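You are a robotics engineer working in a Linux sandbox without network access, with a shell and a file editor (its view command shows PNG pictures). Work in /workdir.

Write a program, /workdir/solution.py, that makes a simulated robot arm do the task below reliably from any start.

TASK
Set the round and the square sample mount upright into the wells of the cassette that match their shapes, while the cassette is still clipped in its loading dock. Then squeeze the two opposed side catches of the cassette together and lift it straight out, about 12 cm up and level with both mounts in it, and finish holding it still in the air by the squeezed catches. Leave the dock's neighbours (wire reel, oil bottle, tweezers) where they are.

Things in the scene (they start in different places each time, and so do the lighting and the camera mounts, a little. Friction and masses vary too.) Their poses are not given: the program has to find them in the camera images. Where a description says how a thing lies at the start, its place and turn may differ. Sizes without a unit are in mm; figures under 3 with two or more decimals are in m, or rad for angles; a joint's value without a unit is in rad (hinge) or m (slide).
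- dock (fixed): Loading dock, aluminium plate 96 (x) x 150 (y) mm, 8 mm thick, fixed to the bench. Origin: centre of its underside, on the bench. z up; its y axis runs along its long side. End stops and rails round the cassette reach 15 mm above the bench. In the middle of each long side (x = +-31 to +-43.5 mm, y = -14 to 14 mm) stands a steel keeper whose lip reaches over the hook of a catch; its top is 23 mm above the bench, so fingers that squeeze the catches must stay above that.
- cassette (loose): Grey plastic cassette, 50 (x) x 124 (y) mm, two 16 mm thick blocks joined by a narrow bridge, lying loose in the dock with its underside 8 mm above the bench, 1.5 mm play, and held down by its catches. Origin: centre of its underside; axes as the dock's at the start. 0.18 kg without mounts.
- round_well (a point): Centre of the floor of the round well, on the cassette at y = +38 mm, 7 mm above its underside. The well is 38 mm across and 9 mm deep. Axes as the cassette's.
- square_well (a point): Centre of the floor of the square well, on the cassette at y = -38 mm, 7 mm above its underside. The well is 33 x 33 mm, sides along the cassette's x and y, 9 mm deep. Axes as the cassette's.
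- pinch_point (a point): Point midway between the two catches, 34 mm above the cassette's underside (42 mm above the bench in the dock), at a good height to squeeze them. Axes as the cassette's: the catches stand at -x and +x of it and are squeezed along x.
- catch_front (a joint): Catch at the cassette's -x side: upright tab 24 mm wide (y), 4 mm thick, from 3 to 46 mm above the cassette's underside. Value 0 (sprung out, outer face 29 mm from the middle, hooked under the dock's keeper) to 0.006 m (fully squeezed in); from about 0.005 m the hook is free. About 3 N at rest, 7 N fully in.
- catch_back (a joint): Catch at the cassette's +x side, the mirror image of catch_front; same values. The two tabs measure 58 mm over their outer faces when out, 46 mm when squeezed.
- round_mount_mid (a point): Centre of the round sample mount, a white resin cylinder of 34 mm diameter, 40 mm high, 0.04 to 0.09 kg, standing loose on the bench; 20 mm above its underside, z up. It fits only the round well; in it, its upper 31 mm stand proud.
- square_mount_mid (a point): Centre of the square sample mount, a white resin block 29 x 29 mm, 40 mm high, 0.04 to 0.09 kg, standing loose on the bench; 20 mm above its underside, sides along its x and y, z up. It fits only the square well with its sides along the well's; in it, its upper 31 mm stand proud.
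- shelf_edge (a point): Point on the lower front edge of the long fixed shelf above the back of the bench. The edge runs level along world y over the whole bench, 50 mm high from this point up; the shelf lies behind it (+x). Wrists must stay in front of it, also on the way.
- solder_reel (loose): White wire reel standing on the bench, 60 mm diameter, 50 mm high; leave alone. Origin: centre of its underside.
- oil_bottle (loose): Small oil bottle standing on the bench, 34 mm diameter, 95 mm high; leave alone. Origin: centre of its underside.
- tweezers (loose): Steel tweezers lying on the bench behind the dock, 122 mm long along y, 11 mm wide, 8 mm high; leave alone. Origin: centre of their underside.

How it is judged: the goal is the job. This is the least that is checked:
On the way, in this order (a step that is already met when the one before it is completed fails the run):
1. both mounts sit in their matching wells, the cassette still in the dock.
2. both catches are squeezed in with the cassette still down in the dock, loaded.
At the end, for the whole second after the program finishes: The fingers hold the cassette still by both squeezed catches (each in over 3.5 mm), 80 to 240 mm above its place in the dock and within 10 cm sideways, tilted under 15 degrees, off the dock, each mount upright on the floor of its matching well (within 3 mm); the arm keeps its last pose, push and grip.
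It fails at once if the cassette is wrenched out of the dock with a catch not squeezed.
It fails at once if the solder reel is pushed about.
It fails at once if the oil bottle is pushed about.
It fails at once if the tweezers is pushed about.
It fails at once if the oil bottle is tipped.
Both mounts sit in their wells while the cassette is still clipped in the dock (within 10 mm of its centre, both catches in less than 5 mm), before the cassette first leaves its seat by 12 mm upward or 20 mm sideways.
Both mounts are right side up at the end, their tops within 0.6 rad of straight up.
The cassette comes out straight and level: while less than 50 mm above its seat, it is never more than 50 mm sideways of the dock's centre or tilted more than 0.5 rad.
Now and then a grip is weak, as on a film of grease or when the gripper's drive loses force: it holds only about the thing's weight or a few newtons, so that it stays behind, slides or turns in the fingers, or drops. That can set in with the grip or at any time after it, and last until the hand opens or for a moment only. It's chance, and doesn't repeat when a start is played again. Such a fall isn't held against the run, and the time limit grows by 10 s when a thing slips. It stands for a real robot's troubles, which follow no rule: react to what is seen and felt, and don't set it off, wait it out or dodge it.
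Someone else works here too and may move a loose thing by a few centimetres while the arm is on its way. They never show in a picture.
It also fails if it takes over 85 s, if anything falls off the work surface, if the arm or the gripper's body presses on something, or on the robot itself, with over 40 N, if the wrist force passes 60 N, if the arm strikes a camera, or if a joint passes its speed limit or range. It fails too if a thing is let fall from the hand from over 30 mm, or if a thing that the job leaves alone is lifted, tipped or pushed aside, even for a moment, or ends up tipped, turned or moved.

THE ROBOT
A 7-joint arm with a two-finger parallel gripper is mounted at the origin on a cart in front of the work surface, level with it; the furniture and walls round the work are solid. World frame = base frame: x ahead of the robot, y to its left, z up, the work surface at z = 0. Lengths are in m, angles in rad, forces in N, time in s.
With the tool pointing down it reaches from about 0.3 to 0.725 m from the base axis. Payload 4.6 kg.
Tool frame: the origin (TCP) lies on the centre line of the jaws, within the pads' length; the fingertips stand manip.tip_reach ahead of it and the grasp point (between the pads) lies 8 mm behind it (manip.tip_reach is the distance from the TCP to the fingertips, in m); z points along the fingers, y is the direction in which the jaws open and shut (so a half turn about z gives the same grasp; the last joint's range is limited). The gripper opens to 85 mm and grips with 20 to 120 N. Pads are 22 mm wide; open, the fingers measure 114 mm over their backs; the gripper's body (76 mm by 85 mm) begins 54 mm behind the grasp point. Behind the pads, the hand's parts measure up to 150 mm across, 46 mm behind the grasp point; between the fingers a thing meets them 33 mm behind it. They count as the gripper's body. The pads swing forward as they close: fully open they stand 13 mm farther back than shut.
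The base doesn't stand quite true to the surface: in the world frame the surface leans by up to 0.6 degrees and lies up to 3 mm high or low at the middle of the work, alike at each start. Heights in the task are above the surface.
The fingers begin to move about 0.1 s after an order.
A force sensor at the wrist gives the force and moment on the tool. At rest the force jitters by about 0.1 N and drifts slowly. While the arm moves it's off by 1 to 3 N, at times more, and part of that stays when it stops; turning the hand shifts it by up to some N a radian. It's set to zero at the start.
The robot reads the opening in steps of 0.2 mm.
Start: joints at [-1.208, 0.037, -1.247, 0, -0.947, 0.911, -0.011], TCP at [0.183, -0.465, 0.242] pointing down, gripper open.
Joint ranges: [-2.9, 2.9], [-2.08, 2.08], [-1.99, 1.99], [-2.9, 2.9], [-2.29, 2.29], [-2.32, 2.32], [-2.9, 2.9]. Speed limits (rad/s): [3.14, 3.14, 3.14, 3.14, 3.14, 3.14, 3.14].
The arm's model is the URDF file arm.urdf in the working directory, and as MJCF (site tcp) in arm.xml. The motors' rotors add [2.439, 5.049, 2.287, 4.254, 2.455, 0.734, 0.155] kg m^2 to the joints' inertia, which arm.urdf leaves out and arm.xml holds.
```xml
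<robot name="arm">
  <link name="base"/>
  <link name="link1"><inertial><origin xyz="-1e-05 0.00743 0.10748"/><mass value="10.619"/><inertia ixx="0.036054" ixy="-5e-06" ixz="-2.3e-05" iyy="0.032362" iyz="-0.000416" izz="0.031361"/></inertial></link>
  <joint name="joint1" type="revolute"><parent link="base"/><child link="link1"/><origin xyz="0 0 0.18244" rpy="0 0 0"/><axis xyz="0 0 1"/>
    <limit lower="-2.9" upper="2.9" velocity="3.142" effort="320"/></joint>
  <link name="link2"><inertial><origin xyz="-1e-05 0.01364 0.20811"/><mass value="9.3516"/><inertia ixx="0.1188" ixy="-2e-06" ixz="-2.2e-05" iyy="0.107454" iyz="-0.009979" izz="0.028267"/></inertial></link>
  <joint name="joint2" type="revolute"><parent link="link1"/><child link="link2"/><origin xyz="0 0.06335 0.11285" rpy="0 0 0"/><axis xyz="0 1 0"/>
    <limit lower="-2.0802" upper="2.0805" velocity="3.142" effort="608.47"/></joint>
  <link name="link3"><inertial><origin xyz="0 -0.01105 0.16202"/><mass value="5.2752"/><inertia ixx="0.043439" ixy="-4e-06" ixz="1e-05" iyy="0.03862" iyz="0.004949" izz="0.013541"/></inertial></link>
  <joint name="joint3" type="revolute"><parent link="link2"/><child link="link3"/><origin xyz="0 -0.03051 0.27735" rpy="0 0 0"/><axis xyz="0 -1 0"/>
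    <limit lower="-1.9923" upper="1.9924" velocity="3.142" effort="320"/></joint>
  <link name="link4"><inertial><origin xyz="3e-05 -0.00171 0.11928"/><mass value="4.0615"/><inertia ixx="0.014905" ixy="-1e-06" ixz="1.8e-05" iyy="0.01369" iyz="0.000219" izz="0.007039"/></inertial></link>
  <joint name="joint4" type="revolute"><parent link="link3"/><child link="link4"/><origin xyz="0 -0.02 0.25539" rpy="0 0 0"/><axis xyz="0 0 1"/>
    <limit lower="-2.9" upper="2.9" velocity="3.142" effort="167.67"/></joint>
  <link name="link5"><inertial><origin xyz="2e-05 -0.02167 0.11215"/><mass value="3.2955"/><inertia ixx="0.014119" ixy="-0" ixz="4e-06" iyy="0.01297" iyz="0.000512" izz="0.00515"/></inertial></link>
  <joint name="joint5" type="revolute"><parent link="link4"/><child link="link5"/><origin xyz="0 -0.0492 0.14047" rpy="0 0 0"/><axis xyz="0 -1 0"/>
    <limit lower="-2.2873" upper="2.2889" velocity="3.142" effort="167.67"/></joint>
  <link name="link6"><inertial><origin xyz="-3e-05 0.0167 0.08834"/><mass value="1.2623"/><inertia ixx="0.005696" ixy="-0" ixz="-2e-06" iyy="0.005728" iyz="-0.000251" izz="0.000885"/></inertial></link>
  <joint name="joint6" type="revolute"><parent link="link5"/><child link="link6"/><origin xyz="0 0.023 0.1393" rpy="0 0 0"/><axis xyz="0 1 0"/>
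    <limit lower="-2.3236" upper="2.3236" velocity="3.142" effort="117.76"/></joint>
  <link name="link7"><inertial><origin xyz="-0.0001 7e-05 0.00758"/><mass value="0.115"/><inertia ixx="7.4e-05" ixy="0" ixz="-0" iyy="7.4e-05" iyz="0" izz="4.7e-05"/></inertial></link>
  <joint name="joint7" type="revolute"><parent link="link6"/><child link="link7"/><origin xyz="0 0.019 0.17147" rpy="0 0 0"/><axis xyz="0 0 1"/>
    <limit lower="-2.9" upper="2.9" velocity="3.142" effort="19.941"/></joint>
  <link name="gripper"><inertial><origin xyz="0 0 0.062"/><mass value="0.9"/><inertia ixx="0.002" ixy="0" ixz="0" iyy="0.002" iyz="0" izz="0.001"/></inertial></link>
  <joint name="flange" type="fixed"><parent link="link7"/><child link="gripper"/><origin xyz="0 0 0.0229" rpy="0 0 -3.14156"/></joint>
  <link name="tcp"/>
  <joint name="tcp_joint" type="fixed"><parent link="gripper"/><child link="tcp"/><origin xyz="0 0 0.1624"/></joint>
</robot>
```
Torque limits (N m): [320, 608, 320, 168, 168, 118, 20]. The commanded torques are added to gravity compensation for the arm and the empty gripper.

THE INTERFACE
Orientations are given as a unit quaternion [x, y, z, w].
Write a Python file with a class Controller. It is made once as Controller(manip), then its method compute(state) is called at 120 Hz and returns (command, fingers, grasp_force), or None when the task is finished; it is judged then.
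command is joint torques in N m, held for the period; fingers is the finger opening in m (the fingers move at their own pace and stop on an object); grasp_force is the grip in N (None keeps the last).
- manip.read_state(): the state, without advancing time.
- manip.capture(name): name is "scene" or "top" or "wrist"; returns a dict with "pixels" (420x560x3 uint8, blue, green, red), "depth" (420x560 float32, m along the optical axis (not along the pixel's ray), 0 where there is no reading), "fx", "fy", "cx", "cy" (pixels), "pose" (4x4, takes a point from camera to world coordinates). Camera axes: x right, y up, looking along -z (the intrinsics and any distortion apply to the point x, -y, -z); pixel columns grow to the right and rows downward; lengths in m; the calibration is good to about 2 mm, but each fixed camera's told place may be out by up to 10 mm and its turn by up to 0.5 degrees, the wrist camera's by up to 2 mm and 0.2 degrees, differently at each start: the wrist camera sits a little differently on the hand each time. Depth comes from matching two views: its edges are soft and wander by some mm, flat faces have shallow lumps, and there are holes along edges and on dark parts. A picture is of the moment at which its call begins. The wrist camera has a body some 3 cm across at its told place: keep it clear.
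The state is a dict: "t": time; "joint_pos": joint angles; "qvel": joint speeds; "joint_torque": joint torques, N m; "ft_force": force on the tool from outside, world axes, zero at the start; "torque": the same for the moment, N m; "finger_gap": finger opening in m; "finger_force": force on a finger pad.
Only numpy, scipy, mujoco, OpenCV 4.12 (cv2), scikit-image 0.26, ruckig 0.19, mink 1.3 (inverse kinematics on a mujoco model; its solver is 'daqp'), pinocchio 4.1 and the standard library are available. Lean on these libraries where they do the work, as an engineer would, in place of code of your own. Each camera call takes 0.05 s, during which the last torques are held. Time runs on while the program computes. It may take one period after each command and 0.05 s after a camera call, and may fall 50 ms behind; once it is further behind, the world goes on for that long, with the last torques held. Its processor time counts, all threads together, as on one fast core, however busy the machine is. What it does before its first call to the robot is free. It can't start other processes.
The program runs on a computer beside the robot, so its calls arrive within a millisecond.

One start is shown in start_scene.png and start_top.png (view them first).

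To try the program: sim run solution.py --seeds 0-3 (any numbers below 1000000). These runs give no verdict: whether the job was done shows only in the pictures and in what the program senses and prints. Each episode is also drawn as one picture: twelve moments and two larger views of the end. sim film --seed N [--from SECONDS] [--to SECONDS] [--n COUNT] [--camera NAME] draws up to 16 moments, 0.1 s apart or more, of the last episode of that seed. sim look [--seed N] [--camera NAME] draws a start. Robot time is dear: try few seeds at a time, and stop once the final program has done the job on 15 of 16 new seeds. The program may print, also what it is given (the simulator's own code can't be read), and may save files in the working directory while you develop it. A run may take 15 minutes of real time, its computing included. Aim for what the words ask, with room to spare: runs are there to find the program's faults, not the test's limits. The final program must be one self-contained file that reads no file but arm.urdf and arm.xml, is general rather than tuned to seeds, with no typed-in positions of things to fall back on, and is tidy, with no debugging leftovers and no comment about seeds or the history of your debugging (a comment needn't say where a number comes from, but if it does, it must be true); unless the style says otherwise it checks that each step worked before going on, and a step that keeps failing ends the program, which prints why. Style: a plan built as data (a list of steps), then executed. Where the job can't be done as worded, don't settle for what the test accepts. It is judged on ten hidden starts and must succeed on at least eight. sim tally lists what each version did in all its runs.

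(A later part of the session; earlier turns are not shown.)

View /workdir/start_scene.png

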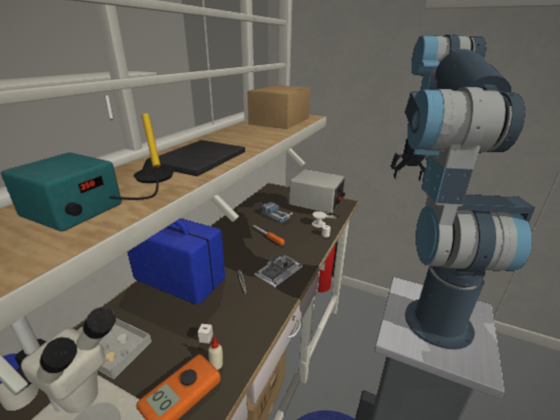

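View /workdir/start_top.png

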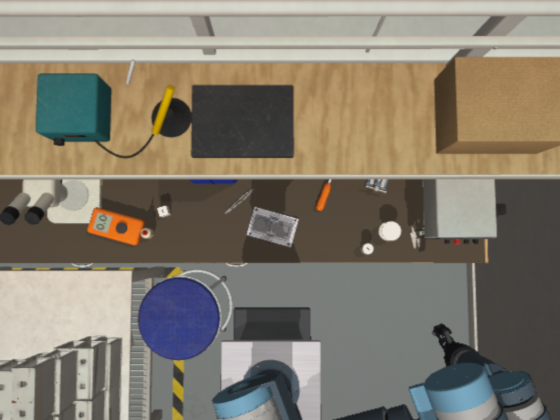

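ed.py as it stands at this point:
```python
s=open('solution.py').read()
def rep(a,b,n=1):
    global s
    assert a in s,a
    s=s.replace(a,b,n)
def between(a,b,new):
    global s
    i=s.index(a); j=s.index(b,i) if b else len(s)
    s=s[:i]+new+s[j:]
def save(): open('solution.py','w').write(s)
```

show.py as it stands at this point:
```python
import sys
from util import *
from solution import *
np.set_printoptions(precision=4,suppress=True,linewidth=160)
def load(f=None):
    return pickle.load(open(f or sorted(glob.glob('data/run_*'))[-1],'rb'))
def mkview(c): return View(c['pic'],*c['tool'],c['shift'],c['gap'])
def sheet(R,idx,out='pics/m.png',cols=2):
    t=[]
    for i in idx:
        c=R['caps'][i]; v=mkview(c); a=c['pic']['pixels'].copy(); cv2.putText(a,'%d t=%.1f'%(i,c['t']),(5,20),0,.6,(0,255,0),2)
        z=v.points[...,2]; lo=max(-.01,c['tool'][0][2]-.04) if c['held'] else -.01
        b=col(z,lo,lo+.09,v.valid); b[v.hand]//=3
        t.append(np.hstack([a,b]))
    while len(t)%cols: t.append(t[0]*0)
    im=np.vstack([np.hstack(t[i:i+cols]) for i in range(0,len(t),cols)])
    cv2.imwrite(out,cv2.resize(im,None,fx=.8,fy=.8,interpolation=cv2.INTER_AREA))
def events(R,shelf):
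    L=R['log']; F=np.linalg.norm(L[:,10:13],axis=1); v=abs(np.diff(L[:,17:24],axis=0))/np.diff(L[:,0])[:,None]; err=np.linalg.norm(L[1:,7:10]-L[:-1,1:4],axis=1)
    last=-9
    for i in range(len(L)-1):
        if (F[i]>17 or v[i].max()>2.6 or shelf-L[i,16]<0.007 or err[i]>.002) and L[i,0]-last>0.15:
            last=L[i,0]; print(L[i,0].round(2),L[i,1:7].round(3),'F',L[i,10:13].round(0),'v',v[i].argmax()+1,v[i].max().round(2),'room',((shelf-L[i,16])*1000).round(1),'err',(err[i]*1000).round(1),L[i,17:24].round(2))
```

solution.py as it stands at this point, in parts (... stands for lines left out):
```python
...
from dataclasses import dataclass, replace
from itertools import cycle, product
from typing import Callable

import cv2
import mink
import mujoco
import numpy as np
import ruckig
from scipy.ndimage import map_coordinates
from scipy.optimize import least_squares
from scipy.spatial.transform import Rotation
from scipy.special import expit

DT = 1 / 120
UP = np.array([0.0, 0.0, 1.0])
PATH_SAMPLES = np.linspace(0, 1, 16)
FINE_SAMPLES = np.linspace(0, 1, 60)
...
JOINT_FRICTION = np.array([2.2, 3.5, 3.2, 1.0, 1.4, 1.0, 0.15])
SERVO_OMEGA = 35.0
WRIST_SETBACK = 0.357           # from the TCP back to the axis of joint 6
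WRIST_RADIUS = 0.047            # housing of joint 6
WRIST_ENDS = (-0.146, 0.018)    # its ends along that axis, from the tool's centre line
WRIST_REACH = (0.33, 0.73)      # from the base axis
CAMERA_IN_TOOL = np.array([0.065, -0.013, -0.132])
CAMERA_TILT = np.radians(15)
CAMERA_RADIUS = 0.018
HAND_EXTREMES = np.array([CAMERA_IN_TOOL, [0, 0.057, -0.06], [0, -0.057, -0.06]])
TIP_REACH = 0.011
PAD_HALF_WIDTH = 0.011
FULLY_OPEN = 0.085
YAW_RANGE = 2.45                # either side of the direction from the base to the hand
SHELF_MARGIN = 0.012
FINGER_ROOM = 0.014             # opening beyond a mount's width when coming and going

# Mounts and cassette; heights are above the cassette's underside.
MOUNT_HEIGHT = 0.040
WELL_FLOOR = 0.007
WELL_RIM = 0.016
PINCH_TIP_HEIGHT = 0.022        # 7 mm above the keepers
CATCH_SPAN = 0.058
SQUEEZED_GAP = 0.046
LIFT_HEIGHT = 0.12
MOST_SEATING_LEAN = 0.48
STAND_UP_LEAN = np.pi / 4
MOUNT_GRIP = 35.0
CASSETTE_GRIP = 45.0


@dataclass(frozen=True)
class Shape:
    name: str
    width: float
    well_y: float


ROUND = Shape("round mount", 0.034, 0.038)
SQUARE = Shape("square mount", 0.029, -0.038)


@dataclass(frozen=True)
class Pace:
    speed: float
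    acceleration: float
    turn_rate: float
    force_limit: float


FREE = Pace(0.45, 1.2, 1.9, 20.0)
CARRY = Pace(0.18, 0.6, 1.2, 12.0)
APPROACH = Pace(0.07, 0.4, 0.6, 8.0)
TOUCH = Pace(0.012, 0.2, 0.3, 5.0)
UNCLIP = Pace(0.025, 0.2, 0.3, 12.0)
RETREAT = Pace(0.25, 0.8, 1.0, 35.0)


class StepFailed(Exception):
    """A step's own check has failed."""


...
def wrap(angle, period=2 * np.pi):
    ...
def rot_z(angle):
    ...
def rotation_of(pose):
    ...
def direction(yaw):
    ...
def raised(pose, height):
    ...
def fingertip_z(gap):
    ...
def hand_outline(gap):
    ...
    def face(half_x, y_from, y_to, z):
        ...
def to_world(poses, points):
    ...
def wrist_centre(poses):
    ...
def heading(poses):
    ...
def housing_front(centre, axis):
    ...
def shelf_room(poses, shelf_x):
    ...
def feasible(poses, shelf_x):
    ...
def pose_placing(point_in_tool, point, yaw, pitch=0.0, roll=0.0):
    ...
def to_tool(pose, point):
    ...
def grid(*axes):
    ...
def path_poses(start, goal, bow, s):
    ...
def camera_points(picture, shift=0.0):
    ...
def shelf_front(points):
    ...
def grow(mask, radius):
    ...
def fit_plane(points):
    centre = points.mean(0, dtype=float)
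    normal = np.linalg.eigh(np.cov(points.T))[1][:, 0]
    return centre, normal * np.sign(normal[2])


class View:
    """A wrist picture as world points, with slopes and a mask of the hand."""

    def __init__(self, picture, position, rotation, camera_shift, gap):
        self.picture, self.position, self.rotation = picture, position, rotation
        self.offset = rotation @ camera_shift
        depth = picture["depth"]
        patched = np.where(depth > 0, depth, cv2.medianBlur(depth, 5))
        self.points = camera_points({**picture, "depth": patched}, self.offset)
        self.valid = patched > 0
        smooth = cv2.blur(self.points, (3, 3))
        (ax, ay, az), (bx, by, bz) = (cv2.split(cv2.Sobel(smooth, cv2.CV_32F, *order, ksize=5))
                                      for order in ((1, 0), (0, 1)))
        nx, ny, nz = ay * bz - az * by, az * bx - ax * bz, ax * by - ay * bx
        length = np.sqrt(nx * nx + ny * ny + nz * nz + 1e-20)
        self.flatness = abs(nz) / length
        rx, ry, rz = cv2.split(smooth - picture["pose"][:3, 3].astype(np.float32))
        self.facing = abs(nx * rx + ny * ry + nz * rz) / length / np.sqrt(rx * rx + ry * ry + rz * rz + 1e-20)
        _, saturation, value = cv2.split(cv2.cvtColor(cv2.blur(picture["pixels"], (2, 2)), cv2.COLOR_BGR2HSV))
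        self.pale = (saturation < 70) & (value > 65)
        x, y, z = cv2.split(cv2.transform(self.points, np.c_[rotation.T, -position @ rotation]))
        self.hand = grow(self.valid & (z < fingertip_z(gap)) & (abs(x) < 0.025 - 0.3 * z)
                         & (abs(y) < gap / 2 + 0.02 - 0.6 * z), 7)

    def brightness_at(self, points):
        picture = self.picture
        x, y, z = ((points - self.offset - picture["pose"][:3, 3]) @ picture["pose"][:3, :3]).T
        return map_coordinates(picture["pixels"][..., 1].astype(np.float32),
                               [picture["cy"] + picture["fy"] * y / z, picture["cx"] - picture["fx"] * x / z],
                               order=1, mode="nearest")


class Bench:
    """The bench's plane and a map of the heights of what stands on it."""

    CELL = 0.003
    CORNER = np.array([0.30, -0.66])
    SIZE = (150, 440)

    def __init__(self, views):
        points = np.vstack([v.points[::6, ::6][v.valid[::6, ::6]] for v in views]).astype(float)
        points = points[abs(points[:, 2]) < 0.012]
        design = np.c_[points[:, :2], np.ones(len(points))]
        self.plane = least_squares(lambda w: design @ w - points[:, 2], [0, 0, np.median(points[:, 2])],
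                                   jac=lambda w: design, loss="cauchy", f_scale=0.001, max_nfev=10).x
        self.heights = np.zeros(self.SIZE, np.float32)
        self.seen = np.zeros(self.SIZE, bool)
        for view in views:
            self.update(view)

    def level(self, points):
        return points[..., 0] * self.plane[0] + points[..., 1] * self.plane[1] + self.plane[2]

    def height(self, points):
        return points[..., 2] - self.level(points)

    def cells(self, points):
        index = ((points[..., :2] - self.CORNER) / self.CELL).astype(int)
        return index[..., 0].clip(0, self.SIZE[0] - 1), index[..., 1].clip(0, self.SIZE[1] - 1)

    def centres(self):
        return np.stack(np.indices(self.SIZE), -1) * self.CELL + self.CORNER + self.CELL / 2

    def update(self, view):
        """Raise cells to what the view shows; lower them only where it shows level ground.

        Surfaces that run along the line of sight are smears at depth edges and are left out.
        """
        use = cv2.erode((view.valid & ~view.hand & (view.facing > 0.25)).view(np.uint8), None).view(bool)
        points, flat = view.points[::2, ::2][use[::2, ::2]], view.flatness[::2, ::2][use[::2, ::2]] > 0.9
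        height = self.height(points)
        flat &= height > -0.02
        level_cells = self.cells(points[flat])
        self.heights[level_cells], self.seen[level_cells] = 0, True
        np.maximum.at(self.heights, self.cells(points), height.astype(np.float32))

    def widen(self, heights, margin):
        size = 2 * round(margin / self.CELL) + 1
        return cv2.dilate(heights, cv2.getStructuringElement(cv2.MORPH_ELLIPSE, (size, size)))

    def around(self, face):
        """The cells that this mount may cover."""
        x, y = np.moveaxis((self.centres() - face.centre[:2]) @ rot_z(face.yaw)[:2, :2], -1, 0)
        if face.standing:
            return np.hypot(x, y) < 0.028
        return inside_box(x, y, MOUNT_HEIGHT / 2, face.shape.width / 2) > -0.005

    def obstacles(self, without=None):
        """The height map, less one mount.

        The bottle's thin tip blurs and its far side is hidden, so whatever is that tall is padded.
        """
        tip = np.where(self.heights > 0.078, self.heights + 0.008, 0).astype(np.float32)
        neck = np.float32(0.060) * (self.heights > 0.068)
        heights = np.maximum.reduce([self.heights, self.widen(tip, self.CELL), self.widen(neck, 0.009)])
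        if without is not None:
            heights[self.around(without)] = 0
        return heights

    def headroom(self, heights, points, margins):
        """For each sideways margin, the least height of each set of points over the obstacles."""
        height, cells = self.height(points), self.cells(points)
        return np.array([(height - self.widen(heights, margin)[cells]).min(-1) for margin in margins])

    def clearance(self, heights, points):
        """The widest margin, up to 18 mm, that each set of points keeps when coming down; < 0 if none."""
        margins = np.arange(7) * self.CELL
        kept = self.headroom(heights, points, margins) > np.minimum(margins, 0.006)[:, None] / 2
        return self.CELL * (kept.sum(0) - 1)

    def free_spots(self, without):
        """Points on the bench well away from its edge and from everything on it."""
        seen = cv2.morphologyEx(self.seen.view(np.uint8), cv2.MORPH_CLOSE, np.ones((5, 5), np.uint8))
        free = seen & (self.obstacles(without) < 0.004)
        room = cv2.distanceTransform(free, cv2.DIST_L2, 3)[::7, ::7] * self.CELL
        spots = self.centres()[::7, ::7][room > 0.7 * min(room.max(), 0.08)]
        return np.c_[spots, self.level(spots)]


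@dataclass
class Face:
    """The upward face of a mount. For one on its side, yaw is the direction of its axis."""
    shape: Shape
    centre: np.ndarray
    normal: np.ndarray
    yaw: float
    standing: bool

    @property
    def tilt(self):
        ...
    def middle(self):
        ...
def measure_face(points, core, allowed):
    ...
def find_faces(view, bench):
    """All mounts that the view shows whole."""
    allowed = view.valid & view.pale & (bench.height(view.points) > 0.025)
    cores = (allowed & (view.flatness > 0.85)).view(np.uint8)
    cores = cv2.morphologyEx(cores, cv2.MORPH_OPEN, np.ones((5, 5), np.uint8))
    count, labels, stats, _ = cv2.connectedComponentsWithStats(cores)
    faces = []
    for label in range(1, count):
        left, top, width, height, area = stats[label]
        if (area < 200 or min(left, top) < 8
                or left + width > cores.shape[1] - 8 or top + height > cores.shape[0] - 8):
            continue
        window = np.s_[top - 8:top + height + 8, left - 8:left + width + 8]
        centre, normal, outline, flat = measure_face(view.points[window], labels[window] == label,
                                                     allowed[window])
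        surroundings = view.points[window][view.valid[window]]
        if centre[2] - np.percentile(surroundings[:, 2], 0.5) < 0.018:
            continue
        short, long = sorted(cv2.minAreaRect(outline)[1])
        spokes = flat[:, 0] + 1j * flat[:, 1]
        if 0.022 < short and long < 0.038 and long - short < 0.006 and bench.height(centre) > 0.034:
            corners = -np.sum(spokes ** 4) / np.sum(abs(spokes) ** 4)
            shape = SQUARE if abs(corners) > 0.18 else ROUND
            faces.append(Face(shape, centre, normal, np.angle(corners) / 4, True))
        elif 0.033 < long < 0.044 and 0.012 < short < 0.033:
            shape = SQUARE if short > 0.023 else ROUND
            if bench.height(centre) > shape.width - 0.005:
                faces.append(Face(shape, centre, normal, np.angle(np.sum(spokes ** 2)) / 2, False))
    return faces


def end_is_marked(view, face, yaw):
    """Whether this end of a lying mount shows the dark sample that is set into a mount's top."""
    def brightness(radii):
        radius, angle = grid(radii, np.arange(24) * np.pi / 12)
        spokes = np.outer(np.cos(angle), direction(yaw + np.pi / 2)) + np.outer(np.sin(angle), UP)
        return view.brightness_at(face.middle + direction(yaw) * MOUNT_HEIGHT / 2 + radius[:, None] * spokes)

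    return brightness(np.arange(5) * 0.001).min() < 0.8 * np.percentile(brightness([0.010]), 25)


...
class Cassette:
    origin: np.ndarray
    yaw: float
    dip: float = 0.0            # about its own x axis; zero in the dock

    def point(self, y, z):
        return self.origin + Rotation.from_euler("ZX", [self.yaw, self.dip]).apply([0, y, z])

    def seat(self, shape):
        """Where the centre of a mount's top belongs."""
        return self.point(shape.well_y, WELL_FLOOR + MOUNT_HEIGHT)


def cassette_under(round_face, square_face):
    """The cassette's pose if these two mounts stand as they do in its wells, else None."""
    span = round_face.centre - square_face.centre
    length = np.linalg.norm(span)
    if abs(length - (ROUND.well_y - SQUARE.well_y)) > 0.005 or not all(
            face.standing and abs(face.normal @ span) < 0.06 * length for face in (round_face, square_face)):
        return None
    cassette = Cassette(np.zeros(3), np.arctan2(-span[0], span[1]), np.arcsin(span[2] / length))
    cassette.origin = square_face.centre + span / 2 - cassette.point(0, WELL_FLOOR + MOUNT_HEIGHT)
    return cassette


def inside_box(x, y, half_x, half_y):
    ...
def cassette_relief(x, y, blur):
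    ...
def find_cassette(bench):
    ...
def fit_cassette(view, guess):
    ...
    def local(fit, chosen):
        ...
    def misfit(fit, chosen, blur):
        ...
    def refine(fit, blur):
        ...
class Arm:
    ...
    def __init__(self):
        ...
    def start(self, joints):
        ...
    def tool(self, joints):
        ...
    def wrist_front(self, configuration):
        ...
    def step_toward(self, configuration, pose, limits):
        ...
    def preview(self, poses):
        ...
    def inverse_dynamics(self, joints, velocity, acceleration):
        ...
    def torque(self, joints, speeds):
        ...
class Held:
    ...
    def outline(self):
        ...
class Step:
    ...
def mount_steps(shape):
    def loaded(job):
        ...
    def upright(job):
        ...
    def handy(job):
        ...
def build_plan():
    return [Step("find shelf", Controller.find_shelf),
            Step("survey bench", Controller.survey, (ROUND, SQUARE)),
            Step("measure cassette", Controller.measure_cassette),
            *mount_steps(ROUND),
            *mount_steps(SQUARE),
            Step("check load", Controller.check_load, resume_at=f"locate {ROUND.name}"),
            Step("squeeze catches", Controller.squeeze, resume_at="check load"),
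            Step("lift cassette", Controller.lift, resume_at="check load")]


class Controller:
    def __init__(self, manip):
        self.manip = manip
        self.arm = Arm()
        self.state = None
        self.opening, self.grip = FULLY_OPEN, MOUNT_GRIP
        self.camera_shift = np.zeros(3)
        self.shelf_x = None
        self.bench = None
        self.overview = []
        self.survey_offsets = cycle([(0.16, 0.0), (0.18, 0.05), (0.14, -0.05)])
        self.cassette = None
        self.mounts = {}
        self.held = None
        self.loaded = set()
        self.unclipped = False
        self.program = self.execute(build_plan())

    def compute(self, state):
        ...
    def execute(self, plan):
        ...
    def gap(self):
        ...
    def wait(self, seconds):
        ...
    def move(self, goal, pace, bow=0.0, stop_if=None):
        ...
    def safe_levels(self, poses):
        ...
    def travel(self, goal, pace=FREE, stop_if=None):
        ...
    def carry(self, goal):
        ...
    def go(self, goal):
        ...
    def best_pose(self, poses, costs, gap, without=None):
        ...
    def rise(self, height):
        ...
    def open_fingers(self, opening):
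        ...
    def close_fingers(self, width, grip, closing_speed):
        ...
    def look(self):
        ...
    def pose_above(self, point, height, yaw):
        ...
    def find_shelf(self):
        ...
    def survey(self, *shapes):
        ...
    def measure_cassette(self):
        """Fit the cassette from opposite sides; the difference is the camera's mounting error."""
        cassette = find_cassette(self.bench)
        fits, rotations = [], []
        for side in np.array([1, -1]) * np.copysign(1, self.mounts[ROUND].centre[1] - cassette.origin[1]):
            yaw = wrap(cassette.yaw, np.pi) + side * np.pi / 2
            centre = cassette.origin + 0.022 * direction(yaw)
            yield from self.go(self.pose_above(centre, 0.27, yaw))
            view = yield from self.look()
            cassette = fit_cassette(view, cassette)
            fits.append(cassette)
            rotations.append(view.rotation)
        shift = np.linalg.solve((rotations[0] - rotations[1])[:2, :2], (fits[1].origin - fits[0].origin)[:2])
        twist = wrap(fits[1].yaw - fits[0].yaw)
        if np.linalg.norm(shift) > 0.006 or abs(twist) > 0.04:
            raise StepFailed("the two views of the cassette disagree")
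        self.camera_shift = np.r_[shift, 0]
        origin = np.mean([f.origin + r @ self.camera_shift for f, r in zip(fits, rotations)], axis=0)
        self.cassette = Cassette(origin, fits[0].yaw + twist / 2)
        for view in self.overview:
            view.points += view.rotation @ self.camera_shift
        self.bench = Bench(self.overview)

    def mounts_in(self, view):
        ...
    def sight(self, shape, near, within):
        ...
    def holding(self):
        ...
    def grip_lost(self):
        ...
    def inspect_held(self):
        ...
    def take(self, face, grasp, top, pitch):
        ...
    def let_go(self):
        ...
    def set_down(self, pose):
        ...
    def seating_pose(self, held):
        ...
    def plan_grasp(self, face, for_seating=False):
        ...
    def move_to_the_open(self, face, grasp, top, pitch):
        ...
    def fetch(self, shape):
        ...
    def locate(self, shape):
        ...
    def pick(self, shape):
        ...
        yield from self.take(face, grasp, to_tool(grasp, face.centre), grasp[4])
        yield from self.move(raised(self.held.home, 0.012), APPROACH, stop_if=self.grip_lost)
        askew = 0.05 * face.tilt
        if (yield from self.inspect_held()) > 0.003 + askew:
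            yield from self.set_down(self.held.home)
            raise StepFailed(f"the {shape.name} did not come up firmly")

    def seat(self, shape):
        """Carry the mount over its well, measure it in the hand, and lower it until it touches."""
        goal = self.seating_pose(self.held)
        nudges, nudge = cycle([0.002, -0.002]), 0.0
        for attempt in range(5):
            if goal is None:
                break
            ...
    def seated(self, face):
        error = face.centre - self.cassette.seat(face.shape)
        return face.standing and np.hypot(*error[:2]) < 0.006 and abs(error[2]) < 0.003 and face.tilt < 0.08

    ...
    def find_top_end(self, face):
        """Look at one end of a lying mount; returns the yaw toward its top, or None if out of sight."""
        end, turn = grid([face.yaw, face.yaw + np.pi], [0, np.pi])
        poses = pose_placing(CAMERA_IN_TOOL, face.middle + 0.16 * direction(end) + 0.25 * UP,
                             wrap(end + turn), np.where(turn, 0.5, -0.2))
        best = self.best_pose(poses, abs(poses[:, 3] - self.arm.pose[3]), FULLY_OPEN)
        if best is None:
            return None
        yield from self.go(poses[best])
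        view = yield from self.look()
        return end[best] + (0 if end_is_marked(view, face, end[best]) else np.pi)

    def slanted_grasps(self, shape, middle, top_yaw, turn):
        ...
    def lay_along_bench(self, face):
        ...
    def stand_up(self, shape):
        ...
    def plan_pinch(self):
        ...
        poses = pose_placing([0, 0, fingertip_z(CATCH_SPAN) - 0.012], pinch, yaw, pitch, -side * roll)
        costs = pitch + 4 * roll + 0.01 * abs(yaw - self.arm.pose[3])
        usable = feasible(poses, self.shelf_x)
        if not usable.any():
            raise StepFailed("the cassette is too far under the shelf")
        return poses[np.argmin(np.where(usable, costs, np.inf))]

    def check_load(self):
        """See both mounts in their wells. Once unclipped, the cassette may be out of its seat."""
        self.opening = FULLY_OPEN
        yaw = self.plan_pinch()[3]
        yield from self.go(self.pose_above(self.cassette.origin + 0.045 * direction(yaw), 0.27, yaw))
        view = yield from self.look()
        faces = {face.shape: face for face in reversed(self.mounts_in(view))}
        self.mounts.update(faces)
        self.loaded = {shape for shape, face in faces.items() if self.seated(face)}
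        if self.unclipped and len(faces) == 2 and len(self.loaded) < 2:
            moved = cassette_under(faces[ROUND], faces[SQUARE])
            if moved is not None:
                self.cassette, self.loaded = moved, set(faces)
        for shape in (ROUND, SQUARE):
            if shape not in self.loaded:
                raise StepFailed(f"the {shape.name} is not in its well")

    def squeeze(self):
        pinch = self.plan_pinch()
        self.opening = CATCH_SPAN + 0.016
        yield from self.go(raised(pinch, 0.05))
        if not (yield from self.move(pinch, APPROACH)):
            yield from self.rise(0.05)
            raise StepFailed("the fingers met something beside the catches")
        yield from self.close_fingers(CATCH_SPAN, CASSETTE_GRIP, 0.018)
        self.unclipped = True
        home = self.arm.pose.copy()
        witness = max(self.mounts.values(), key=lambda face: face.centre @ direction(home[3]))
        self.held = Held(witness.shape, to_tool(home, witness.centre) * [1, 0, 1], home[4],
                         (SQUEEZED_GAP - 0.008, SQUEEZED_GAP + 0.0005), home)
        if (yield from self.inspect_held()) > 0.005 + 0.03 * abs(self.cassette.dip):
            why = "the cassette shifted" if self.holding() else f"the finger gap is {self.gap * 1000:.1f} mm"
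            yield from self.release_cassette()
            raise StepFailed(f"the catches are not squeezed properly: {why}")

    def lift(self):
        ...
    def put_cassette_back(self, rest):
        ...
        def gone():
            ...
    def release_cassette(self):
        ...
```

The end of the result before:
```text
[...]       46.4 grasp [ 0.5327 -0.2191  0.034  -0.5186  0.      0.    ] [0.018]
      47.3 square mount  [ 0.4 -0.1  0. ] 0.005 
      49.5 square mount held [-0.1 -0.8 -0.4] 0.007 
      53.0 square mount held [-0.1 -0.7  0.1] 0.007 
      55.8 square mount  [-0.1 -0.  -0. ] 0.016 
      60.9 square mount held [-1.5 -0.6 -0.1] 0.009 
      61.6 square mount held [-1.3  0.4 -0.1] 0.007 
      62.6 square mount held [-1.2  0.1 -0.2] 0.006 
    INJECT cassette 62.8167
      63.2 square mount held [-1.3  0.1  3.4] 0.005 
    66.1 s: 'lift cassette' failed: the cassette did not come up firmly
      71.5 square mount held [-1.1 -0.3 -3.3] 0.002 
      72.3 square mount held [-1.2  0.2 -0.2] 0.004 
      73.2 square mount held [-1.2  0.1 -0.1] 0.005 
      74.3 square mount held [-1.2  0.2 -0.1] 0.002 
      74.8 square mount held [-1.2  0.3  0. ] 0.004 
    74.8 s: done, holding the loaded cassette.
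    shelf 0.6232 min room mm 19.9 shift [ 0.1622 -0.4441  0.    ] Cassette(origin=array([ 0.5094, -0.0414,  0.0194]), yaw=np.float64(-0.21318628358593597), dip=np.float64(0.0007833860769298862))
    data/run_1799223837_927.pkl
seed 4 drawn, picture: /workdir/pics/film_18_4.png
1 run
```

```bash
cd /workdir; rm data/run_1799223769_393.pkl; sim film --seed 5 --from 52.6 --to 56.9 --n 9 --camera wrist; python - <<'E'
from show import *
A=load('data/run_1799223837_927.pkl')
for r in A['log'][(A['log'][:,0]>69.5)&(A['log'][:,0]<71.6)][::12]: print(r[0].round(2),r[1:7].round(4),r[10:13].round(1),r[13:15])
E
```

```text
picture: /workdir/pics/part_1_5.png
69.51 [ 0.5094 -0.0414  0.0483 -1.784   0.      0.    ] [-0.4  0.5  2.2] [0.0485 6.1834]
69.61 [ 0.5094 -0.0414  0.0482 -1.784   0.      0.    ] [ 0.1  0.4 -3. ] [0.0467 6.5829]
69.71 [ 0.5094 -0.0414  0.0482 -1.784   0.      0.    ] [ 0.1  0.5 -3.2] [ 0.0451 14.1773]
69.81 [ 0.5094 -0.0414  0.0481 -1.784   0.      0.    ] [ 0.1  0.6 -3.2] [ 0.0438 34.4371]
69.91 [ 0.5094 -0.0414  0.048  -1.784   0.      0.    ] [ 0.1  0.4 -3. ] [ 0.0428 46.4045]
70.01 [ 0.5094 -0.0414  0.048  -1.784   0.      0.    ] [ 0.2  0.4 -2.8] [ 0.0428 46.4049]
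70.11 [ 0.5094 -0.0414  0.0479 -1.784   0.      0.    ] [ 0.2  0.5 -3. ] [ 0.0428 46.3992]
70.21 [ 0.5094 -0.0414  0.0478 -1.784   0.      0.    ] [-0.1  0.5 -2.8] [ 0.0428 46.4035]
70.31 [ 0.5094 -0.0414  0.0478 -1.784   0.      0.    ] [ 0.2  0.5 -2.9] [ 0.0428 46.4078]
70.41 [ 0.5094 -0.0414  0.0477 -1.784   0.      0.    ] [ 0.3  0.5 -2.8] [ 0.0428 46.4059]
70.51 [ 0.5094 -0.0414  0.0477 -1.784   0.      0.    ] [-0.   0.5 -2.7] [ 0.0428 46.4015]
70.61 [ 0.5094 -0.0414  0.0476 -1.784   0.      0.    ] [ 0.1  0.6 -2.8] [ 0.0428 46.4033]
70.71 [ 0.5094 -0.0414  0.0475 -1.784   0.      0.    ] [ 0.1  0.4 -2.9] [ 0.0428 46.4029]
70.81 [ 0.5094 -0.0414  0.0475 -1.784   0.      0.    ] [ 0.2  0.4 -2.8] [ 0.0428 46.4   ]
70.91 [ 0.5094 -0.0414  0.0474 -1.784   0.      0.    ] [ 0.2  0.5 -3. ] [ 0.0428 46.3997]
71.01 [ 0.5094 -0.0414  0.0474 -1.784   0.      0.    ] [ 0.3  0.5 -2.9] [ 0.0428 46.4072]
71.11 [ 0.5094 -0.0414  0.0473 -1.784   0.      0.    ] [ 0.2  0.2 -2.8] [ 0.0428 46.405 ]
71.21 [ 0.5094 -0.0414  0.0472 -1.784   0.      0.    ] [ 0.3  0.2 -2.8] [ 0.0428 46.4053]
71.31 [ 0.5094 -0.0414  0.0472 -1.784   0.      0.    ] [ 0.3  0.  -3.1] [ 0.0428 46.4072]
71.41 [ 0.5094 -0.0414  0.0471 -1.784   0.      0.    ] [-0.   0.3 -2.9] [ 0.0428 46.4024]
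71.56 [ 0.5094 -0.0414  0.0471 -1.784  -0.     -0.    ] [ 0.2  0.3 -2.9] [ 0.0428 46.4028]
```

View /workdir/pics/part_1_5.png

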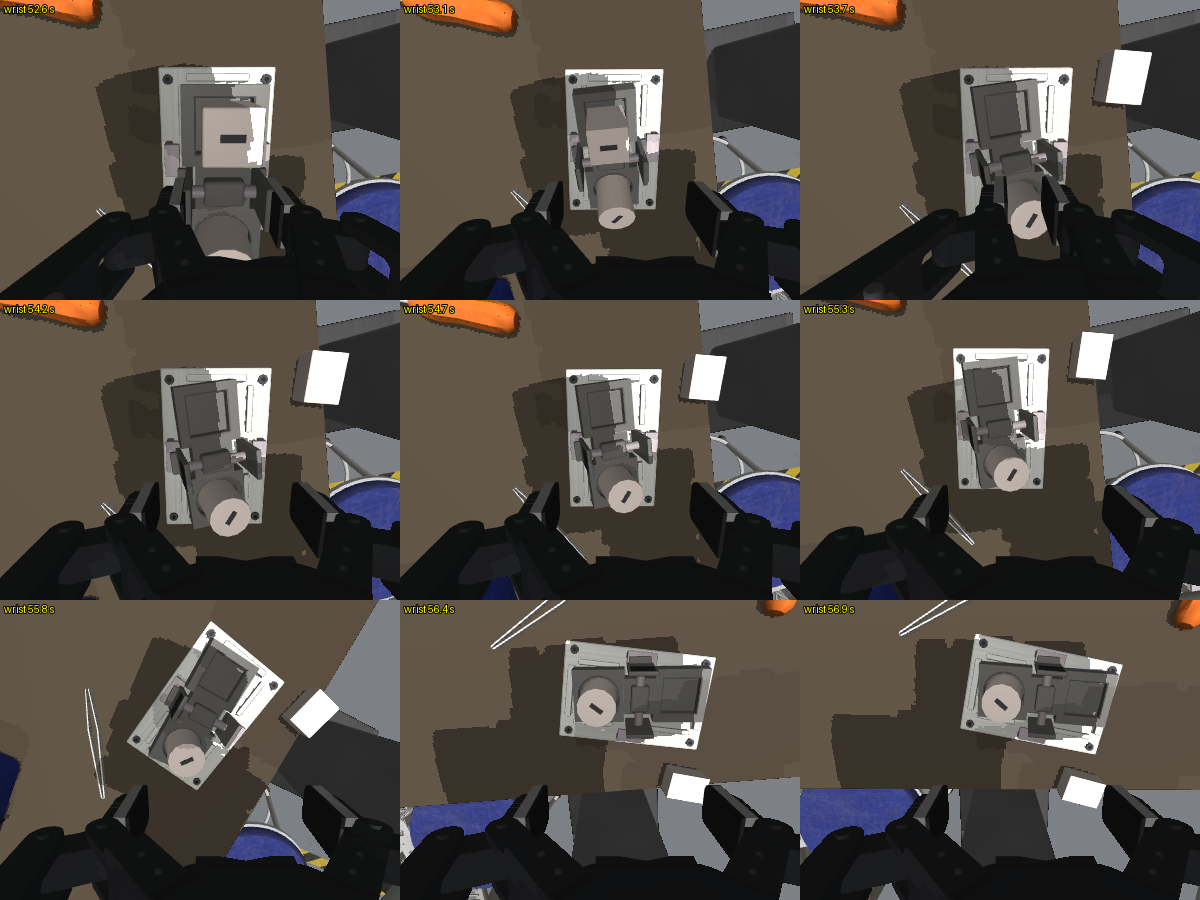

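```bash
cd /workdir; python - <<'E'
from ed import *
between("def end_is_marked","@dataclass\nclass Cassette",'''def end_contrast(view, centre, normal):
    """Darkest point near the middle of a mount's end, as a share of the brightness round it."""
    axes = null_space(normal[None]).T

    def brightness(radii):
        radius, angle = grid(radii, np.arange(24) * np.pi / 12)
        return view.brightness_at(centre + radius[:, None] * np.c_[np.cos(angle), np.sin(angle)] @ axes)

    return brightness(np.arange(5) * 0.001).min() / np.percentile(brightness([0.010]), 25)


''')
rep("from scipy.ndimage","from scipy.linalg import null_space\nfrom scipy.ndimage")
rep('''        return end[best] + (0 if end_is_marked(view, face, end[best]) else np.pi)''','''        outward = direction(end[best])
        marked = end_contrast(view, face.middle + outward * MOUNT_HEIGHT / 2, outward) < SAMPLE_CONTRAST
        return end[best] + (0 if marked else np.pi)''')
rep("WELL_FLOOR = ","SAMPLE_CONTRAST = 0.85          # the dark sample in a mount's top is at most this bright\nWELL_FLOOR = ")
between("    def check_load","    def squeeze",'''    def look_at_load(self):
        self.opening = FULLY_OPEN
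        yaw = self.plan_pinch()[3]
        yield from self.go(self.pose_above(self.cassette.origin + 0.045 * direction(yaw), 0.27, yaw))
        view = yield from self.look()
        return {face.shape: face for face in reversed(self.mounts_in(view))}

    def refind_cassette(self):
        """After a failed lift the cassette may rest out of its seat; its mounts show where."""
        faces = yield from self.look_at_load()
        self.cassette = self.docked
        in_dock = [self.seated(face) for face in faces.values()]
        moved = cassette_under(faces[ROUND], faces[SQUARE]) if len(faces) == 2 else None
        if moved is not None and not all(in_dock):
            self.cassette = moved
        elif not any(in_dock):
            raise StepFailed("the cassette has lost a mount and is out of its seat, so it cannot be reloaded")

    def check_load(self):
        faces = yield from self.look_at_load()
        self.mounts.update(faces)
        self.loaded = {shape for shape, face in faces.items() if self.seated(face)}
        for shape in (ROUND, SQUARE):
            if shape not in self.loaded:
                raise StepFailed(f"the {shape.name} is not in its well")

''')
rep("        self.cassette = Cassette(origin, fits","        self.cassette = self.docked = Cassette(origin, fits")
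rep("        self.cassette = None\n","        self.cassette = self.docked = None\n")
rep('''            Step("check load"''','''            Step("refind cassette", Controller.refind_cassette, skip_if=lambda job: not job.unclipped),
            Step("check load"''')
rep('resume_at="check load"','resume_at="refind cassette"',2)
rep('''        error = face.centre - self.cassette.seat(face.shape)
        return face.standing and np.hypot(*error[:2]) < 0.006 and abs(error[2]) < 0.003 and face.tilt < 0.08''','''        error = face.centre - self.cassette.seat(face.shape)
        upright = face.standing and face.normal @ self.cassette.up > np.cos(0.08)
        return upright and np.hypot(*error[:2]) < 0.006 and abs(error[2]) < 0.003''')
between("@dataclass\nclass Cassette","    def seat(self, shape):\n        \"\"\"Where",'''@dataclass
class Cassette:
    origin: np.ndarray
    yaw: float
    dip: float = 0.0            # about its own x axis; zero in the dock
    bank: float = 0.0           # about its own y axis; zero in the dock

    @property
    def up(self):
        return self.point(0, 1) - self.origin

    def point(self, y, z):
        return self.origin + Rotation.from_euler("ZXY", [self.yaw, self.dip, self.bank]).apply([0, y, z])

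''')
rep('''    cassette = Cassette(np.zeros(3), np.arctan2(-span[0], span[1]), np.arcsin(span[2] / length))
''','''    yaw = np.arctan2(-span[0], span[1])
    bank = np.arcsin((round_face.normal + square_face.normal) @ direction(yaw) / 2)
    cassette = Cassette(np.zeros(3), yaw, np.arcsin(span[2] / length), bank)
''')
rep("0.005 + 0.03 * abs(self.cassette.dip)","0.005 + 0.03 * (abs(self.cassette.dip) + abs(self.cassette.bank))")
rep("    standing: bool\n","    standing: bool\n    marked: bool = False        # shows the sample, so it is the mount's top\n")
rep("            faces.append(Face(shape, centre, normal, np.angle(corners) / 4, True))","            marked = end_contrast(view, centre, normal) < SAMPLE_CONTRAST\n            faces.append(Face(shape, centre, normal, np.angle(corners) / 4, True, marked))")
save()
E
python - <<'E'
from show import *
out=[]
for f in sorted(glob.glob('data/run_*')):
    R=load(f); V=[mkview(c) for c in R['caps'][2:]]; b=Bench(V[:3])
    r=[end_contrast(v,x.centre,x.normal) for v in V for x in find_faces(v,b) if x.standing]
    print(f,len(r),np.percentile(r,[0,50,100]).round(2), np.sort(r)[-3:].round(2))
for f,t in(('data/run_1799223282_376.pkl',(21.9,23.5)),('data/run_1799223358_797.pkl',(36.3,37.5)),('data/run_1799223591_393.pkl',(28.8,30.3))):
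    R=load(f); b=Bench([mkview(c) for c in R['caps'][2:5]]); v1,v2=[mkview(min(R['caps'],key=lambda c:abs(c['t']-x))) for x in t]
    x=[x for x in find_faces(v1,b) if not x.standing and x.centre[2]<.04 and abs(x.centre[1])>.12][0]; d=direction(x.yaw); d*=np.sign(d@(v2.picture['pose'][:3,3]-x.centre)); print(end_contrast(v2,x.middle+.02*d,d))
E
```

```text
data/run_17992226266.pkl 9 [0.33 0.4  0.66] [0.41 0.64 0.66]
data/run_17992227865.pkl 17 [0.29 0.4  0.62] [0.48 0.54 0.62]
data/run_17992228019.pkl 39 [0.24 0.28 0.66] [0.41 0.41 0.66]
data/run_1799222884_607.pkl 20 [0.25 0.29 0.67] [0.39 0.4  0.67]
data/run_1799222911_315.pkl 11 [0.27 0.3  0.44] [0.34 0.37 0.44]
data/run_1799222923_62.pkl 22 [0.27 0.35 0.6 ] [0.44 0.6  0.6 ]
data/run_1799223203_315.pkl 21 [0.24 0.3  0.56] [0.44 0.45 0.56]
data/run_1799223282_376.pkl 34 [0.17 0.26 0.51] [0.34 0.36 0.51]
data/run_1799223358_797.pkl 34 [0.26 0.29 0.46] [0.39 0.4  0.46]
data/run_1799223591_393.pkl 10 [0.2  0.25 0.52] [0.27 0.27 0.52]
data/run_1799223622_927.pkl 13 [0.39 0.57 0.73] [0.58 0.59 0.73]
data/run_1799223837_927.pkl 35 [0.28 0.36 0.88] [0.58 0.74 0.88]
0.20496449
0.26920962
0.98499227
```

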